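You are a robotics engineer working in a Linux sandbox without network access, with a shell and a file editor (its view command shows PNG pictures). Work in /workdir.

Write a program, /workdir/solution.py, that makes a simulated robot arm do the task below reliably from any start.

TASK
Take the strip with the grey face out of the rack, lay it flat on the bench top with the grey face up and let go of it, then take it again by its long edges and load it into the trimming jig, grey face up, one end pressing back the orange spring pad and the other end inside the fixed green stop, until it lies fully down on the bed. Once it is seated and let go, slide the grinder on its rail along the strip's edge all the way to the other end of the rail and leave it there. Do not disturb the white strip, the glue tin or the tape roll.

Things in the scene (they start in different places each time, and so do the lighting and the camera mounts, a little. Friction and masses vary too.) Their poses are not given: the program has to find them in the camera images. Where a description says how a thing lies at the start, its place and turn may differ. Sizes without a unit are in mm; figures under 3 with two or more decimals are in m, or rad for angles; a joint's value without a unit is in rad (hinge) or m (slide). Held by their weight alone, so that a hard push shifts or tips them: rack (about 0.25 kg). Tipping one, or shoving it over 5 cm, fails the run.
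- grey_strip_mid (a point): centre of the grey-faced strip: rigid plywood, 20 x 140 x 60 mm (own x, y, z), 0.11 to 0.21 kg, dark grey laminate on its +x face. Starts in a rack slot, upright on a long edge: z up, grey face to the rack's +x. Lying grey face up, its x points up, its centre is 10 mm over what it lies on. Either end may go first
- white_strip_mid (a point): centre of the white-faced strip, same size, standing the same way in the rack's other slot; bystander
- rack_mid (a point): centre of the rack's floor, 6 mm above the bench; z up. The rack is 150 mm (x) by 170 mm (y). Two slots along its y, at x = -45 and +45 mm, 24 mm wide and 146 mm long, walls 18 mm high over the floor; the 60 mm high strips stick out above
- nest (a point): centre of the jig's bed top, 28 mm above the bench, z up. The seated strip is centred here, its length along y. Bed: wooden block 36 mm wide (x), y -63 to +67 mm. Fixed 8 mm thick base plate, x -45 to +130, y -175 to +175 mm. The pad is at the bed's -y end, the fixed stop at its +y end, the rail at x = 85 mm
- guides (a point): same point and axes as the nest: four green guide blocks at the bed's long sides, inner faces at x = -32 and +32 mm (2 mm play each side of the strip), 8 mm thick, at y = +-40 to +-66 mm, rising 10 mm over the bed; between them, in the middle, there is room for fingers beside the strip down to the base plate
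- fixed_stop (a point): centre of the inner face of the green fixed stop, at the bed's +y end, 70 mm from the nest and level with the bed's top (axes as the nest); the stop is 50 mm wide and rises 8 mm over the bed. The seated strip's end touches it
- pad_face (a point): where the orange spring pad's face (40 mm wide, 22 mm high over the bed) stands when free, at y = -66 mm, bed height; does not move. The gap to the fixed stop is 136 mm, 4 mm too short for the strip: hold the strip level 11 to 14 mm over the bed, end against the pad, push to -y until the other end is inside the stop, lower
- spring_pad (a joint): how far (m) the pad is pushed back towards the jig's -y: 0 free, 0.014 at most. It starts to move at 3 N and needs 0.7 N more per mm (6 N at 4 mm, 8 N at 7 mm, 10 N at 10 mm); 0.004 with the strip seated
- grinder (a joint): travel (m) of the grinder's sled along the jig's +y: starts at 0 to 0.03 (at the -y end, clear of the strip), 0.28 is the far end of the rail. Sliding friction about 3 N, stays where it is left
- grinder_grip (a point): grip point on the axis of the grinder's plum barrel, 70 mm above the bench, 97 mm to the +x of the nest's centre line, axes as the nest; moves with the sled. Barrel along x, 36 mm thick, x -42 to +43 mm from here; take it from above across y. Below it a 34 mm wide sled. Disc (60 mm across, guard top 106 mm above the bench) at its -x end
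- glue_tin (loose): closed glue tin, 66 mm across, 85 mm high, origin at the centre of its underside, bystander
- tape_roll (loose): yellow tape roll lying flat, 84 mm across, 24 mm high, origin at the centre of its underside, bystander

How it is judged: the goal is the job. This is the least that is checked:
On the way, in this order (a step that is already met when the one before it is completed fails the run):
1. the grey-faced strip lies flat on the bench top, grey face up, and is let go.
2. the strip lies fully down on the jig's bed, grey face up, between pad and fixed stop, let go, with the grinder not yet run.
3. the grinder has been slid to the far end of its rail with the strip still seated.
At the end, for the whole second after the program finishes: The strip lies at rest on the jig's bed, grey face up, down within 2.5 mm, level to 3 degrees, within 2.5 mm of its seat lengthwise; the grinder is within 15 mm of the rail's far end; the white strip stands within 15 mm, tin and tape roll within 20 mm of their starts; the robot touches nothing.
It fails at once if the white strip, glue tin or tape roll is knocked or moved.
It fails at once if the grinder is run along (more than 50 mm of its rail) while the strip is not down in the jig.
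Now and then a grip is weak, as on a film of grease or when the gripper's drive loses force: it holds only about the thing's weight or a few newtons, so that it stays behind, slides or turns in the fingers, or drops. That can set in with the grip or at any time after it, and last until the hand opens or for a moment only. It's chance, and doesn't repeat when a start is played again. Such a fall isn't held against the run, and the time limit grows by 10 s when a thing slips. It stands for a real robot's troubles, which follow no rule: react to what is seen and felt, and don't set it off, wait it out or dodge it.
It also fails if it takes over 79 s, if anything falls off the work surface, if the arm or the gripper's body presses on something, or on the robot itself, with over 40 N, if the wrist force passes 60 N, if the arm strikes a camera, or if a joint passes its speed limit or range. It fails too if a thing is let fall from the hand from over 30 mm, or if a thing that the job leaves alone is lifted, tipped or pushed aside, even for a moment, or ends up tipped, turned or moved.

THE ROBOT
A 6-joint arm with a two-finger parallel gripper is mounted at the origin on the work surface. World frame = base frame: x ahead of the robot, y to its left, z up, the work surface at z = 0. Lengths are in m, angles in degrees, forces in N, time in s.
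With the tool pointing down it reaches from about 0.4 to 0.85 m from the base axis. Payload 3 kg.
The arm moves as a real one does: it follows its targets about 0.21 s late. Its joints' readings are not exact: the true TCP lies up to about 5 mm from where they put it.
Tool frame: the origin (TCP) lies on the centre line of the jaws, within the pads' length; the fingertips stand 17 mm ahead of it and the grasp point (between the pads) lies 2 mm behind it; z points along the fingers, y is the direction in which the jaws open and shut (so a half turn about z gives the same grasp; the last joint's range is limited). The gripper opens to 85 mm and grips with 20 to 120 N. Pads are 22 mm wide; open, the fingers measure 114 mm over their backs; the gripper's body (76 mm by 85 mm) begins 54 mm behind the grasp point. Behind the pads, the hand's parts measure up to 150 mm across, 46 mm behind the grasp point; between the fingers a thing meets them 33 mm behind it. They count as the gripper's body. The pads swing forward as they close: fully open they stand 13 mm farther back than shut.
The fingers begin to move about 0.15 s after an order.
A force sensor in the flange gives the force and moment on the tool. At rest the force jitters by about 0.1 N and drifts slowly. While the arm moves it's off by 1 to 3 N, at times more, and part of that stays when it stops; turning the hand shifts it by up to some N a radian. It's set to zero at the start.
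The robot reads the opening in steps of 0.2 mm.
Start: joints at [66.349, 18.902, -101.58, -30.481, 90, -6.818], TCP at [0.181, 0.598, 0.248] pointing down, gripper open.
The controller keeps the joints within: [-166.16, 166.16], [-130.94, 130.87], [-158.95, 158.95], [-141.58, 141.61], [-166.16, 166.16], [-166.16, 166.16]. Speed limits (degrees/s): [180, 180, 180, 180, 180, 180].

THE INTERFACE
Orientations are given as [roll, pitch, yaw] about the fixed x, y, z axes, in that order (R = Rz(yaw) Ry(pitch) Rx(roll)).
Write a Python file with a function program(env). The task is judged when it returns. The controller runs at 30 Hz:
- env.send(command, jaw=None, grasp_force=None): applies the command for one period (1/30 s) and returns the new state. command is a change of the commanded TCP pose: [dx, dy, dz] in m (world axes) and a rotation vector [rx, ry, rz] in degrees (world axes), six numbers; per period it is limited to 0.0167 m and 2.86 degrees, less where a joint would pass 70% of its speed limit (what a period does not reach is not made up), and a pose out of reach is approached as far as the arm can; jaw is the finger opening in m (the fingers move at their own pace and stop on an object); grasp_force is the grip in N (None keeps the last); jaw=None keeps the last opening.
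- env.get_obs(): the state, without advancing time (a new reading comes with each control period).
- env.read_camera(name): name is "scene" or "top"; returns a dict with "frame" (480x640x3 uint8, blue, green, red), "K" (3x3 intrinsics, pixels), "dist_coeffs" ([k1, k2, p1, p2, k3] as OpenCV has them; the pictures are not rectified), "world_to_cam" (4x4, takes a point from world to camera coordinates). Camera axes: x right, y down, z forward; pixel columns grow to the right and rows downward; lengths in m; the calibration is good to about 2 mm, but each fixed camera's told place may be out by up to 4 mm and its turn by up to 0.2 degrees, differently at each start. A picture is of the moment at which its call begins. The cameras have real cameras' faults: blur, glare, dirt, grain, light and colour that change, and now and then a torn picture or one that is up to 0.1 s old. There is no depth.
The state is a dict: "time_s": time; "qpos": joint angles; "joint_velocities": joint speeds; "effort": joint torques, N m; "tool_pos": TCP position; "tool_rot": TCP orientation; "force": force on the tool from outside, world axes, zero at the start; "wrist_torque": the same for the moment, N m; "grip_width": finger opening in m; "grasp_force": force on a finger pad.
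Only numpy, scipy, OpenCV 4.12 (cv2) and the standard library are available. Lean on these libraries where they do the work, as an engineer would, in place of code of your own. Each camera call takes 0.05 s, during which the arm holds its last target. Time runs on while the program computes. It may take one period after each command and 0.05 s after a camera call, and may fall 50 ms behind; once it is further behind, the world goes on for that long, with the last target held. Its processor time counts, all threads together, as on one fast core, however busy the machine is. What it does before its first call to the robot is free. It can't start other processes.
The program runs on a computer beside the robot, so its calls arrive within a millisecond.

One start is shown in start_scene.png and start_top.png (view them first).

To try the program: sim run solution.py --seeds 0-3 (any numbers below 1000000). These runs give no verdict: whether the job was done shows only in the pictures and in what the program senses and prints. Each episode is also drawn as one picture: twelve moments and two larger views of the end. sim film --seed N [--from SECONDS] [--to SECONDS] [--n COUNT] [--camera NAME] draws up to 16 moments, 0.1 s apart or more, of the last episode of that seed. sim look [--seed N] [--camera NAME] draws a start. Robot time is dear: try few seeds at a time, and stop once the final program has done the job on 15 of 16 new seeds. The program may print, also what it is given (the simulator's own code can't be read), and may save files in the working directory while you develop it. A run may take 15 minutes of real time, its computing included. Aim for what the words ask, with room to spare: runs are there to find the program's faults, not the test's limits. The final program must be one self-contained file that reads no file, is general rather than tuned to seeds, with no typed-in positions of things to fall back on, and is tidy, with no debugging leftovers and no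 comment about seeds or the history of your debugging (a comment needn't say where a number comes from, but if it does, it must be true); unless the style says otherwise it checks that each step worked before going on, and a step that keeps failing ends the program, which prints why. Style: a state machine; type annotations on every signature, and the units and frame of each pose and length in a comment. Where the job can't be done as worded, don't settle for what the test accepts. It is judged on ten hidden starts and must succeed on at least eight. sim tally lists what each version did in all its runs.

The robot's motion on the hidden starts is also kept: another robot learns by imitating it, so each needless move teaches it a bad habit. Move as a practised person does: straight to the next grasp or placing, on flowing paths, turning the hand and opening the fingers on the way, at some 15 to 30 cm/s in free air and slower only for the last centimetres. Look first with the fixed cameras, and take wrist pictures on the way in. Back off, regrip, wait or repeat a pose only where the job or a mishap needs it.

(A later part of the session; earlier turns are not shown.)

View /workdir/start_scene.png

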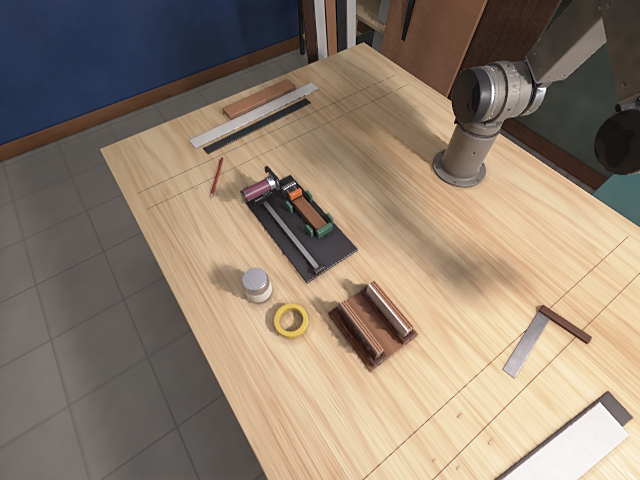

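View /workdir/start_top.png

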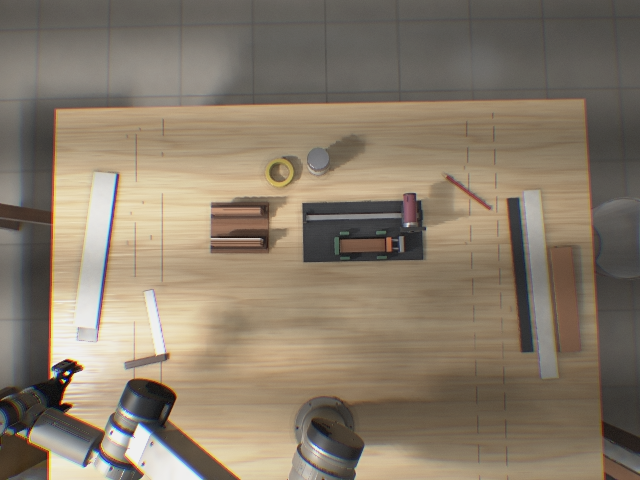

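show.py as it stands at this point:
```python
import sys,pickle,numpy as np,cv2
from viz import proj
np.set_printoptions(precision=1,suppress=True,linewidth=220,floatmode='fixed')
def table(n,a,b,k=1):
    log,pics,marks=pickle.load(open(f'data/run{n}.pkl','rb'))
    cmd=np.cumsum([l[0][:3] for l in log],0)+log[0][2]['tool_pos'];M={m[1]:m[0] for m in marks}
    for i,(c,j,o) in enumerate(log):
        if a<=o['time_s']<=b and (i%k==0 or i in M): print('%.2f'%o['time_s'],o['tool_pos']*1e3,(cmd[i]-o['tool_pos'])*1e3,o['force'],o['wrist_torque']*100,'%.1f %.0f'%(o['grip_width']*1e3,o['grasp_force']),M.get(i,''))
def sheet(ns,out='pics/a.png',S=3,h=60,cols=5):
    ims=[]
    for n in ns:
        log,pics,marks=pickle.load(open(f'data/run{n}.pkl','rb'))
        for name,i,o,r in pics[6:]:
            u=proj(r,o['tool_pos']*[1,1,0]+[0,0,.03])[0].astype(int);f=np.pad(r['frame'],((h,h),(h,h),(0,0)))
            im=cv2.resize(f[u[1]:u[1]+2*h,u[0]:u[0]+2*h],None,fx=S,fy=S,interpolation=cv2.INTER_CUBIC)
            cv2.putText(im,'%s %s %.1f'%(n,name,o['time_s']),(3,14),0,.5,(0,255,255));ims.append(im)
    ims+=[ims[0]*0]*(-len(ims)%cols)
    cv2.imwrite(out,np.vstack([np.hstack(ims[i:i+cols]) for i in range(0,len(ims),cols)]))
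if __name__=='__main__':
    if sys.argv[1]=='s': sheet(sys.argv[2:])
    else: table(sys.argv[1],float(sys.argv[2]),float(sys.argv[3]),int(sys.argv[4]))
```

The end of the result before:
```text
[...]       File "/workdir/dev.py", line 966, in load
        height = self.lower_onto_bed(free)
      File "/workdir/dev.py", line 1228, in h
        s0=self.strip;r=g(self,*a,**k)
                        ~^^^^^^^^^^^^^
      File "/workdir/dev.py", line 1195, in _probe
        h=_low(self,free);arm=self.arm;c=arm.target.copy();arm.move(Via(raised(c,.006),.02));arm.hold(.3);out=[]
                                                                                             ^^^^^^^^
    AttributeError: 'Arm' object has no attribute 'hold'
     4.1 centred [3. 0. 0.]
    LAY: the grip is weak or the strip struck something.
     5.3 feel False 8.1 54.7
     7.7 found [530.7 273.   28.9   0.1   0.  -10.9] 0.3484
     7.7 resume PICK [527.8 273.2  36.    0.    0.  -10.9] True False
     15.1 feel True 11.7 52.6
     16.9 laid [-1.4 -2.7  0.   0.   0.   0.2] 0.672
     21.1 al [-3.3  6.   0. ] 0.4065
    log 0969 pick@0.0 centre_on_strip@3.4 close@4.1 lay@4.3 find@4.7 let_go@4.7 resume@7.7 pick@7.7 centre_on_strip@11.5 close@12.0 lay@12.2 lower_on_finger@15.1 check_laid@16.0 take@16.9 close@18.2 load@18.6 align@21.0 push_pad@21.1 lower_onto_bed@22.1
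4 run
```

```bash
cd /workdir; sed -i 's/arm.hold(/arm.wait(/g; s/arm.stop()/arm.stop(0*UP)/' probe.py; python3 show.py 4626 12.8 18.7 2;python3 show.py 4626 24.9 25.5 1; python3 show.py 4626 31.2 32 1; python3 show.py 0969 4.0 5.4 1;  python3 show.py s 4626
```

View /workdir/pics/a.png

```text
12.97 [ 418.9 -277.3   62.5] [-1.8 -1.8 -0.6] [-0.0 -0.6 -0.0] [-3.8 -0.6  0.5] 58.4 75 push_pad
13.00 [ 418.9 -277.4   62.5] [-3.3 -2.9 -0.7] [ 0.6 -0.4 -0.2] [-2.4 -1.6  0.7] 58.4 75 
13.07 [ 418.7 -278.1   62.7] [-5.0 -4.5 -1.1] [ 0.5 -0.9 -0.0] [-0.3 -0.5  1.4] 58.4 75 
13.13 [ 418.1 -279.8   63.1] [-5.4 -5.1 -1.7] [ 0.5 -1.1 -0.5] [-0.4 -0.8  0.4] 58.4 75 
13.20 [ 417.0 -281.9   63.3] [-4.9 -5.4 -2.1] [ 0.2 -1.0 -0.6] [-2.2 -0.9  1.3] 58.4 75 
13.27 [ 415.7 -283.9   63.2] [-4.0 -5.7 -2.2] [-0.0 -0.6 -0.1] [-2.7 -0.3  1.4] 58.4 75 
13.33 [ 414.2 -285.6   62.6] [-2.7 -5.6 -1.8] [ 0.2 -0.8 -1.0] [-1.2 -0.4  1.6] 58.4 75 
13.40 [ 412.8 -287.1   62.0] [-1.4 -5.8 -1.4] [ 0.7 -1.1 -0.9] [-3.0  0.5  2.0] 58.4 75 
13.47 [ 411.6 -288.4   61.3] [ 0.1 -6.2 -0.9] [ 0.1 -0.7 -1.4] [-1.8  0.2  1.4] 58.4 75 
13.53 [ 411.3 -290.2   61.2] [ 1.0 -6.0 -1.1] [ 0.8 -0.6 -1.3] [-1.9  1.1  1.9] 58.4 75 
13.60 [ 411.8 -292.1   61.5] [ 0.9 -5.6 -1.5] [-1.4  3.4 -1.8] [ 81.1  24.1 -11.5] 58.4 75 
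13.67 [ 412.5 -294.0   61.7] [ 0.1 -4.6 -1.9] [-0.8  5.0 -0.5] [100.9  31.4 -15.5] 58.4 75 
13.73 [ 412.7 -295.4   61.3] [-0.4 -3.8 -1.7] [-1.2  6.2  0.3] [113.9  30.9 -15.4] 58.4 75 
13.80 [ 413.0 -296.4   61.1] [-0.9 -3.0 -2.0] [-1.1  6.6  0.3] [126.3  28.3 -14.6] 58.4 75 lower_onto_bed
13.87 [ 413.0 -297.2   60.9] [-1.2 -2.2 -2.5] [-0.2  7.4  0.7] [134.5  17.6 -12.5] 58.4 75 
13.93 [ 412.9 -297.6   60.4] [-1.2 -1.8 -2.7] [0.4 7.0 0.7] [139.6  -1.4  -5.5] 58.4 75 
14.00 [ 412.6 -297.7   59.5] [-0.9 -1.7 -2.6] [1.0 7.3 0.8] [140.3  -9.0  -2.6] 58.4 75 
14.07 [ 412.2 -297.5   58.4] [-0.3 -1.9 -2.2] [0.6 7.0 1.5] [135.7  -8.5  -2.1] 58.4 75 
14.13 [ 411.8 -297.3   57.2] [ 0.4 -2.1 -1.8] [2.0 6.7 2.3] [126.5 -22.3   6.5] 58.4 75 
14.20 [ 412.0 -297.6   56.8] [-0.2  0.3  0.4] [-4.7 10.2 19.5] [172.9 159.5 -22.8] 58.4 77 
14.27 [ 412.2 -297.9   56.8] [-0.4  0.6  0.4] [-4.6  9.4 18.4] [171.3 155.6 -24.2] 58.4 77 
14.33 [ 412.2 -297.8   56.8] [-0.5  0.5  1.9] [-4.7  9.4 17.6] [168.0 151.3 -23.8] 58.4 77 
14.40 [ 412.2 -297.9   56.8] [0.5 0.6 1.9] [-4.7  9.4 17.8] [167.6 151.3 -24.1] 58.4 77 
14.47 [ 412.2 -297.9   56.8] [1.8 0.6 1.9] [-4.7  9.5 17.8] [168.1 151.5 -23.6] 58.4 77 
14.53 [ 412.2 -297.9   56.8] [2.5 0.6 1.9] [-4.3  9.2 17.5] [168.6 151.9 -23.4] 58.4 77 
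14.60 [ 412.2 -297.9   56.8] [2.9 0.6 1.9] [-4.4  9.7 17.5] [168.3 151.4 -22.6] 58.4 77 
14.67 [ 412.4 -298.0   56.9] [2.9 0.7 1.8] [-2.9  8.0  6.5] [139.4  83.9 -25.1] 58.4 76 
14.73 [ 412.6 -298.2   56.9] [2.8 0.9 1.1] [-3.2  8.1  8.1] [143.8  91.6 -26.5] 58.4 76 
14.80 [ 412.8 -298.4   57.0] [2.7 1.1 0.3] [-2.7  8.2  4.6] [147.2  74.5 -30.3] 58.4 76 
14.87 [ 413.0 -298.6   57.1] [ 2.5  1.3 -0.6] [-3.0  7.9  3.0] [148.1  68.8 -29.5] 58.4 75 
14.93 [ 413.2 -298.7   57.3] [ 2.4  1.5 -1.5] [-3.0  8.0  1.8] [154.2  63.1 -28.8] 58.4 75 
15.00 [ 413.3 -298.8   57.1] [ 2.3  1.5 -2.1] [-1.6  9.4  3.7] [163.9  53.9 -27.3] 58.4 76 
15.07 [ 413.4 -299.0   56.8] [-0.1  0.2  0.5] [-6.7 12.7 28.0] [225.7 207.6 -28.6] 58.4 78 
15.13 [ 413.6 -299.2   56.7] [-0.3  0.4  0.5] [-6.8 13.3 33.0] [228.7 230.7 -28.7] 58.4 79 
15.20 [ 413.6 -299.2   56.7] [-0.3  0.4  2.0] [-6.7 13.0 32.6] [228.6 228.8 -28.0] 58.4 79 
15.27 [ 413.6 -299.2   56.7] [0.8 0.4 2.0] [-6.9 12.8 32.9] [229.1 227.7 -28.7] 58.4 79 
15.33 [ 413.6 -299.2   56.7] [2.3 0.4 2.0] [-6.8 12.8 32.9] [228.0 228.8 -28.5] 58.4 79 
15.40 [ 413.6 -299.2   56.7] [3.2 0.4 2.0] [-6.8 13.1 32.8] [228.7 229.0 -27.9] 58.4 79 
15.47 [ 413.9 -299.5   56.9] [3.4 0.7 1.9] [-4.9 11.2 18.3] [199.5 155.8 -29.5] 58.4 77 
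15.53 [ 414.3 -299.8   56.9] [3.3 1.0 1.9] [-5.3 11.7 17.3] [199.3 156.5 -31.6] 58.4 77 
15.60 [ 414.5 -300.1   56.9] [3.2 1.2 1.2] [-4.9 11.0 14.1] [190.3 139.0 -31.6] 58.4 77 
15.67 [ 414.8 -300.3   56.9] [3.0 1.5 0.4] [-3.8  9.9  8.4] [172.7 103.9 -32.9] 58.4 76 
15.73 [ 414.9 -300.5   57.0] [ 2.9  1.6 -0.5] [-3.5  9.9  4.6] [174.7  83.9 -35.0] 58.4 76 
15.80 [ 415.1 -300.6   57.2] [ 2.7  1.8 -1.3] [-3.1  9.9  2.6] [178.9  79.5 -36.5] 58.4 75 
15.87 [ 415.2 -300.7   57.1] [ 2.7  1.9 -2.1] [-2.8 10.2  3.3] [181.5  68.2 -32.2] 58.4 75 
15.93 [ 415.4 -300.9   56.8] [-0.1  0.1  0.5] [-7.0 13.5 25.2] [240.8 201.7 -33.0] 58.4 78 
16.00 [ 415.6 -301.1   56.7] [-0.3  0.4  0.5] [-6.6 13.6 29.9] [240.0 217.6 -34.5] 58.4 79 
16.07 [ 415.6 -301.1   56.7] [-0.3  0.3  2.0] [-6.4 13.3 29.8] [237.0 214.0 -34.2] 58.4 79 
16.13 [ 415.6 -301.1   56.7] [0.9 0.4 2.0] [-6.5 13.2 29.9] [236.5 214.1 -34.2] 58.4 79 
16.20 [ 415.6 -301.1   56.8] [2.5 0.4 2.0] [-6.4 13.4 29.4] [236.8 213.2 -33.6] 58.4 79 
16.27 [ 415.6 -301.1   56.8] [3.5 0.4 2.0] [-6.4 13.2 30.0] [236.2 213.0 -33.6] 58.4 79 
16.33 [ 415.9 -301.4   56.8] [3.7 0.6 1.9] [-5.6 13.2 20.1] [233.1 177.0 -34.6] 58.4 77 
16.40 [ 416.2 -301.7   56.8] [3.6 1.0 1.9] [-5.4 12.7 16.9] [221.0 160.7 -35.5] 58.4 77 
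16.47 [ 416.6 -302.0   56.9] [3.4 1.3 1.2] [-4.8 12.1 13.6] [211.0 139.3 -36.0] 58.4 77 
16.53 [ 416.8 -302.3   56.9] [3.3 1.5 0.4] [-3.9 11.6  7.2] [192.0 101.1 -36.2] 58.4 76 
16.60 [ 417.0 -302.4   57.0] [ 3.2  1.7 -0.5] [-4.1 11.7  4.6] [202.0  97.3 -41.4] 58.4 76 
16.67 [ 417.2 -302.6   57.2] [ 3.0  1.9 -1.4] [-3.1 11.5  3.0] [203.1  82.4 -39.2] 58.4 75 
16.73 [ 417.3 -302.7   57.1] [ 2.9  2.0 -2.0] [-2.5 12.1  4.0] [214.4  77.2 -38.2] 58.4 76 
16.80 [ 417.5 -302.9   56.7] [-0.1  0.1  0.5] [-5.2 14.9 23.6] [258.4 188.0 -32.4] 58.4 78 
16.87 [ 417.6 -303.1   56.6] [-0.3  0.3  0.6] [-4.3 13.5 25.0] [233.6 161.9 -30.5] 58.4 78 
16.93 [ 417.6 -303.1   56.6] [-0.3  0.3  2.1] [-3.3 12.3 24.2] [222.2 143.4 -28.2] 58.4 78 
17.00 [ 417.6 -303.1   56.6] [1.0 0.3 2.1] [-3.6 12.5 23.9] [222.9 143.0 -26.8] 58.4 78 
17.07 [ 417.6 -303.1   56.6] [2.7 0.3 2.1] [-3.3 12.5 23.7] [223.2 143.9 -27.5] 58.4 78 
17.13 [ 417.6 -303.1   56.6] [3.7 0.3 2.1] [-3.5 12.5 23.5] [222.4 143.5 -28.0] 58.4 78 
17.20 [ 417.9 -303.2   56.6] [4.0 0.5 2.2] [ 1.0 11.7  2.9] [219.2  -8.4 -16.3] 58.4 76 
17.27 [ 418.2 -303.2   56.3] [4.0 0.4 2.4] [-1.9 12.6  3.4] [229.1  41.1 -28.8] 58.4 76 
17.30 [ 418.3 -303.3   56.3] [3.8 0.6 2.5] [-3.5 11.9  2.2] [224.9  71.0 -35.8] 58.3 76 let_go
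17.33 [ 418.4 -303.4   56.2] [3.7 0.7 2.5] [-3.3 11.8  1.8] [224.2  73.7 -38.4] 58.3 76 
17.40 [ 418.6 -303.6   56.3] [3.5 0.9 2.5] [-3.5 11.9 -0.2] [224.3  64.3 -38.4] 58.3 75 
17.47 [ 418.8 -303.8   56.3] [3.4 1.0 2.4] [-3.2 11.6 -0.4] [226.1  57.0 -36.6] 58.3 75 
17.53 [ 418.9 -303.9   56.3] [3.3 1.1 2.4] [-3.0 11.9 -0.7] [226.7  54.6 -37.2] 58.3 75 
17.60 [ 418.9 -303.9   56.4] [3.2 1.2 2.4] [-2.9 11.7 -0.9] [228.3  56.6 -37.8] 58.3 75 
17.67 [ 419.0 -304.0   56.4] [3.2 1.2 2.4] [-3.2 11.8 -0.9] [228.8  58.9 -38.3] 58.3 75 
17.73 [ 419.0 -304.0   56.4] [3.2 1.2 2.3] [-3.1 12.2 -0.9] [227.9  61.5 -38.4] 58.3 75 
17.80 [ 419.0 -304.0   56.4] [3.2 1.2 2.4] [-2.4 11.4 -1.0] [228.8  52.7 -36.9] 58.3 75 
17.87 [ 419.0 -304.0   56.4] [3.2 1.3 2.3] [-3.2 11.7 -0.9] [229.0  57.8 -38.9] 58.3 75 
17.93 [ 419.0 -304.0   56.4] [3.1 1.3 2.3] [-3.4 11.6 -1.0] [229.4  58.0 -37.8] 58.3 75 
18.00 [ 419.0 -304.0   56.4] [3.1 1.2 1.0] [-3.4 11.9 -1.0] [228.7  57.6 -38.4] 58.3 75 
18.07 [ 419.0 -304.0   56.4] [ 3.1  1.3 -0.3] [-2.9 11.6 -0.8] [228.2  58.1 -38.4] 58.3 75 
18.13 [ 419.0 -304.0   56.4] [ 3.1  1.3 -1.7] [-3.1 11.7 -0.9] [228.2  57.7 -39.0] 58.3 75 
18.20 [ 419.0 -303.9   55.9] [ 3.2  1.2 -2.5] [ 1.4 11.2  1.2] [217.6 -28.3 -37.6] 58.3 75 
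18.27 [ 419.1 -303.7   54.6] [ 3.0  1.0 -2.6] [ 3.0 11.3  1.5] [213.0 -48.1 -43.4] 58.3 76 
18.33 [ 419.2 -303.8   53.6] [ 3.0  1.0 -2.9] [ 2.6 12.2  1.8] [211.9 -39.4 -37.3] 58.3 76 
18.40 [ 419.2 -303.8   52.4] [ 3.0  1.1 -3.0] [ 2.2 12.1  1.9] [211.1 -43.8 -39.3] 58.3 76 
18.47 [ 419.2 -303.8   51.1] [ 2.9  1.1 -1.8] [ 3.1 10.9  1.8] [209.8 -45.9 -39.9] 58.3 76 
18.53 [ 419.2 -303.8   50.0] [ 2.9  1.1 -0.7] [ 3.1 11.0  1.9] [209.5 -50.0 -40.4] 58.3 76 
18.60 [ 419.2 -303.8   49.3] [2.9 1.1 0.1] [ 3.3 10.9  1.7] [208.6 -51.7 -40.4] 58.3 76 
18.67 [ 419.2 -303.8   48.8] [2.9 1.1 0.5] [ 3.7 10.9  2.0] [209.7 -50.8 -40.8] 58.3 76 feel
24.92 [ 419.5 -334.8   69.3] [-0.2 -0.0 -3.5] [ 0.4 -0.4  0.3] [-0.8  0.5  0.9] 10.0 0 
24.95 [ 419.5 -334.9   68.9] [-0.2 -0.0 -3.5] [ 0.2 -0.4  0.1] [-1.3  1.2  0.6] 10.0 0 
24.98 [ 419.5 -334.9   68.4] [-0.2 -0.0 -3.6] [ 0.6 -0.4  1.4] [-2.1 -0.1  0.8] 10.0 1 
25.02 [ 419.6 -334.9   68.0] [-0.3  0.0 -3.6] [-0.1 -1.0  1.8] [-10.8   2.9   0.3] 10.0 1 
25.05 [ 419.6 -335.0   67.6] [-0.3  0.1 -3.7] [-0.3  0.4  9.2] [15.3  8.8 -0.7] 10.0 5 
25.08 [ 419.9 -335.1   67.6] [-0.2  0.1  0.4] [-4.5  6.7 19.4] [142.3  97.0   0.1] 10.0 9 
25.12 [ 420.1 -335.1   67.5] [-0.5  0.1  0.5] [-4.6  8.1 23.5] [169.9 108.5   0.3] 10.0 12 feel
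25.15 [ 420.2 -335.2   67.6] [-0.5  0.2  0.7] [-4.3  7.9 19.8] [170.0  89.2  -0.2] 10.0 10 
25.18 [ 420.2 -335.2   67.6] [-0.5  0.3  1.4] [-3.9  7.6 20.3] [170.9  88.6   0.2] 10.0 10 
25.22 [ 420.2 -335.2   67.6] [-0.5  0.7  2.6] [-4.3  8.0 19.8] [170.8  88.1  -0.4] 10.0 10 
25.25 [ 420.2 -335.2   67.6] [-0.6  1.7  4.2] [-4.0  7.9 19.9] [170.3  88.6  -0.3] 10.0 10 
25.28 [ 420.2 -335.2   67.6] [-0.6  3.9  6.3] [-4.0  7.8 20.3] [169.6  89.3  -0.6] 10.0 10 
25.32 [ 420.2 -335.2   67.7] [-0.6  7.4  8.3] [0.1 2.1 2.6] [47.9  5.8  0.7] 10.0 1 
25.35 [ 420.1 -335.1   68.1] [0.1 3.4 2.8] [ 0.4 -0.6 -0.6] [-1.4 -0.3  0.2] 10.0 0 
25.38 [ 420.1 -335.1   69.1] [ 0.6 -0.6 -3.3] [ 0.2 -1.4  0.1] [-2.2 -0.1  0.9] 10.0 0 
25.42 [ 420.1 -335.2   70.1] [ 0.5 -0.5 -4.2] [ 0.5 -1.4  0.9] [-0.3  0.3  1.1] 10.0 0 let_go
25.45 [ 420.1 -335.1   70.1] [ 0.6 -0.6 -4.3] [ 0.4 -0.8 -0.9] [0.4 1.8 1.8] 10.0 0 
25.48 [ 420.1 -335.2   70.1] [ 0.6 -0.6 -4.3] [ 0.3 -1.2  0.0] [-0.9  1.6  1.3] 10.0 0 
31.20 [ 417.3 -295.6   43.6] [-0.1 -0.2 -0.8] [ 0.8 -1.2  0.3] [-2.8 -1.4  1.8] 83.7 0 
31.23 [ 417.3 -295.6   43.5] [-0.1 -0.2 -0.8] [ 0.5 -1.4  0.7] [-2.9 -0.6  1.9] 79.5 0 
31.27 [ 417.4 -295.6   43.4] [-0.1 -0.2 -0.7] [ 0.7 -1.2  0.5] [-3.1 -0.3  1.9] 75.0 0 
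31.30 [ 417.3 -295.6   43.4] [-0.1 -0.2 -0.7] [ 0.6 -1.6  0.5] [-3.2 -1.1  2.1] 70.5 0 
31.33 [ 417.3 -295.6   43.4] [-0.1 -0.2 -0.7] [ 0.6 -1.2  0.5] [-3.8 -6.0  1.8] 65.8 0 
31.37 [ 418.1 -295.7   43.9] [-0.8 -0.1 -1.2] [22.6  0.3 13.8] [  25.4 -468.8  -14.1] 61.1 12 
31.40 [ 418.8 -296.3   44.6] [-1.5  0.5 -1.9] [ 6.3  7.5 14.9] [ 178.5 -150.9    3.2] 58.6 73 
31.49 [ 418.8 -296.2   44.6] [-1.6  0.4 -1.8] [ 2.3  5.7 12.3] [129.6 -60.4  -7.6] 58.6 73 set_down
31.52 [ 418.8 -296.2   44.6] [-1.6  0.4 -1.5] [ 2.1  5.6 12.4] [123.9 -57.4  -8.5] 58.6 73 
31.56 [ 418.8 -296.2   44.6] [-1.6  0.4 -0.8] [ 2.4  5.5 12.6] [122.3 -56.9  -8.4] 58.6 73 
31.59 [ 418.8 -296.2   44.6] [-1.6  0.4  0.6] [ 2.3  5.9 12.4] [123.4 -57.0  -8.2] 58.6 73 
31.62 [ 418.8 -296.2   44.6] [-1.6  0.4  2.8] [ 2.1  5.8 12.4] [123.5 -57.3  -8.0] 58.6 73 
31.66 [ 418.8 -296.2   44.6] [-1.5  0.4  5.9] [ 1.9  5.6 12.2] [123.2 -57.1  -8.4] 58.6 73 
31.69 [ 418.8 -296.2   44.6] [-1.5  0.4  9.9] [ 2.2  5.7 12.4] [123.7 -57.1  -8.5] 58.6 73 
31.73 [ 418.8 -296.2   44.8] [-1.5  0.3 14.2] [ 3.8  5.1 -3.9] [113.1 -73.6  -4.8] 58.4 75 
31.76 [ 418.8 -296.0   45.5] [-0.6 -0.0  5.4] [12.5  3.9 -6.9] [ 103.7 -240.9   -9.2] 58.4 76 
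31.79 [ 418.7 -296.0   47.0] [ 0.3 -0.3 -4.2] [14.6  5.3 -6.6] [ 120.1 -276.1   -9.5] 58.4 76 
31.82 [ 418.7 -296.0   48.2] [ 0.3 -0.3 -5.4] [13.7  4.7 -5.3] [ 115.5 -265.6  -10.2] 58.4 76 let_go
31.86 [ 418.7 -296.0   48.3] [ 0.3 -0.3 -5.5] [15.2  4.4 -0.4] [ 105.1 -284.7   -9.5] 58.4 77 
31.89 [ 418.7 -296.0   48.3] [ 0.3 -0.3 -5.5] [10.6  8.1 -1.8] [ 163.9 -198.5  -12.8] 58.4 76 
31.93 [ 418.8 -296.1   47.9] [ 0.2 -0.2 -5.1] [7.7 5.5 3.0] [ 107.2 -144.1  -11.5] 58.4 77 
31.96 [ 418.8 -296.1   47.1] [ 0.2 -0.2 -4.3] [10.6  5.0  2.5] [ 103.0 -182.4  -10.4] 58.4 77 
31.99 [ 418.8 -296.2   46.4] [ 0.2 -0.1 -3.6] [6.9 5.5 2.2] [ 106.8 -117.8   -9.8] 58.4 77 
4.00 [528.7 273.8  61.7] [ 2.0 -1.1 -1.0] [-1.1  0.2  0.3] [ 3.3 -0.7  2.3] 26.1 0 
4.03 [529.3 273.7  61.8] [ 1.4 -1.0 -1.1] [-0.9  0.5  0.8] [ 0.3 -2.4  2.0] 26.1 0 
4.07 [529.9 273.6  62.0] [ 0.8 -0.9 -1.2] [-1.0  0.2  0.5] [-0.5 -1.6  2.7] 26.1 0 
4.10 [530.4 273.5  62.1] [ 0.4 -0.8 -1.4] [-0.9  0.5  0.0] [-1.2 -1.9  2.1] 26.1 0 
4.13 [530.8 273.4  62.2] [-0.0 -0.8 -1.5] [-0.9  0.0  0.0] [-0.6 -1.9  1.0] 26.1 0 close
4.17 [531.0 273.4  62.2] [-0.3 -0.7 -1.5] [-0.9  0.1 -0.1] [-0.9 -2.2  1.7] 26.1 0 
4.20 [531.3 273.4  62.3] [-0.5 -0.7 -1.6] [-1.0  0.0 -0.1] [-1.0 -2.7  2.4] 26.1 0 
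4.23 [531.4 273.3  62.4] [-0.7 -0.7 -1.6] [-1.1  0.2 -0.2] [-1.5 -2.2  3.0] 26.1 0 
4.27 [531.5 273.3  62.4] [-0.8 -0.7 -1.7] [-1.3  0.0  0.3] [-0.2 -2.9  2.9] 24.7 0 
4.30 [531.6 273.3  62.4] [-0.9 -0.7 -1.7] [-2.2  1.5  0.7] [10.7 -4.0  2.2] 20.2 1 
4.33 [531.7 273.4  62.5] [-1.0 -0.7 -1.8] [-1.4  0.0  1.0] [-9.3  0.5  2.1] 19.5 28 
4.37 [531.7 273.4  62.5] [-1.0 -0.7 -1.7] [-1.8 -0.4  6.8] [-8.0  8.5  2.0] 19.5 29 lay
4.40 [531.8 273.4  62.5] [-1.0 -0.7 -1.4] [-3.7 -1.5 10.6] [-31.6  47.7   2.7] 19.5 30 
4.43 [531.8 273.4  62.5] [-1.1 -0.7 -0.7] [-3.7 -1.7 10.0] [-30.2  42.5   1.8] 19.5 30 
4.47 [531.8 273.4  62.5] [-1.1 -0.7  0.7] [-3.8 -1.6 10.8] [-32.1  45.4   2.2] 19.5 30 
4.50 [531.7 273.3  62.3] [-0.9 -0.7  3.1] [0.0 0.1 2.5] [  3.2 -28.7   3.7] 19.5 29 
4.53 [531.5 273.3  62.1] [-0.8 -0.6  6.4] [0.7 0.4 2.5] [  1.5 -47.2  -0.6] 19.5 29 
4.57 [531.1 273.1  61.6] [-0.4 -0.5 10.8] [ 1.3 -0.3  0.8] [ -8.9 -50.5  -5.4] 19.7 13 
4.60 [530.5 272.9  61.0] [ 0.2 -0.2 16.1] [ 1.5 -0.7  0.3] [ -8.0 -53.9  -1.0] 19.9 9 
4.63 [530.0 272.7  61.2] [0.6 0.1 7.8] [ 0.4 -0.2 -1.5] [ -2.8 -23.0   2.9] 19.9 7 
4.67 [529.8 272.6  62.6] [ 0.8  0.3 -1.6] [ 1.2 -0.4 -1.2] [ -8.5 -34.2   1.5] 19.9 7 
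4.70 [529.8 272.7  64.3] [ 0.7  0.3 -3.9] [ 0.7 -0.1  0.6] [ -4.1 -17.7   2.2] 19.9 6 let_go
4.73 [530.0 272.7  64.8] [ 0.5  0.2 -5.2] [-0.0  0.6  1.4] [ 1.2 -0.7  0.7] 19.9 6 
4.77 [530.0 272.7  64.8] [ 0.5  0.2 -5.8] [0.3 0.4 0.1] [-3.5 -2.5 -0.1] 19.9 6 
4.80 [529.9 272.7  64.8] [ 0.6  0.2 -6.5] [ 0.1  0.5 -0.4] [-1.4 -3.5  0.4] 19.9 6 
4.83 [530.0 272.7  64.7] [ 0.5  0.2 -7.0] [-0.6  0.3  0.3] [-1.6 10.6  0.4] 19.9 6 
4.87 [530.4 272.9  64.5] [ 0.1  0.0 -7.4] [-0.6  0.0  0.5] [-0.3 10.2 -0.1] 19.9 6 
4.90 [530.8 273.0  63.9] [-0.3 -0.1 -7.6] [-0.7 -0.1  1.2] [-0.5  8.1  1.0] 19.9 7 
4.93 [530.9 273.1  63.1] [-0.4 -0.2 -7.4] [-0.2  0.1  1.0] [2.3 9.4 0.5] 19.9 7 
4.97 [531.0 273.1  62.1] [-0.5 -0.2 -7.1] [-0.6 -0.2  1.4] [2.0 9.0 1.3] 19.9 7 
5.00 [531.0 273.1  61.1] [-0.5 -0.2 -6.7] [-0.9  0.5  1.6] [2.9 9.6 1.8] 19.9 7 
5.03 [531.0 273.1  60.1] [-0.5 -0.2 -6.4] [-0.6  0.0  1.9] [2.1 9.5 1.0] 19.9 7 
5.07 [531.0 273.1  59.1] [-0.5 -0.2 -6.1] [-0.6 -0.4  1.9] [2.9 5.9 1.3] 19.9 8 
5.10 [530.9 273.1  58.2] [-0.4 -0.2 -5.1] [-1.0 -0.1  2.3] [3.1 1.1 1.7] 19.9 8 
5.13 [530.9 273.1  57.3] [-0.4 -0.1 -4.3] [-0.5 -0.0  1.6] [ 1.7 -5.3  0.7] 19.9 8 
5.17 [530.9 273.0  56.6] [-0.4 -0.1 -3.5] [ 0.8 -0.2  1.8] [  0.4 -11.5   0.4] 19.9 8 
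5.20 [530.9 273.0  55.9] [-0.4 -0.1 -2.9] [ 0.6 -0.2  1.5] [ -0.7 -15.5   1.1] 19.9 9 
5.23 [530.9 273.0  55.4] [-0.4 -0.1 -2.3] [-0.1 -0.2  1.5] [ -0.7 -15.7   1.5] 19.9 9 
5.27 [530.9 273.0  55.0] [-0.3 -0.1 -1.9] [ 0.5 -0.1  1.1] [ -1.6 -15.3   0.4] 19.9 9 
5.30 [530.8 273.0  54.7] [-0.3 -0.1 -1.6] [0.5 0.0 1.3] [ -2.0 -16.2   1.4] 19.9 9 
5.33 [530.8 273.0  54.4] [-0.3 -0.1 -1.4] [ 0.2 -0.1  1.2] [ -2.4 -16.0   0.5] 19.9 9 feel
5.37 [530.8 273.0  54.3] [-0.3 -0.1 -1.2] [ 0.3 -0.4  1.8] [ -2.0 -16.9   0.5] 19.9 9 
5.40 [530.8 273.0  54.1] [-0.3 -0.1 -1.1] [ 0.3 -0.1  1.4] [ -2.0 -17.3   1.2] 19.9 9
```

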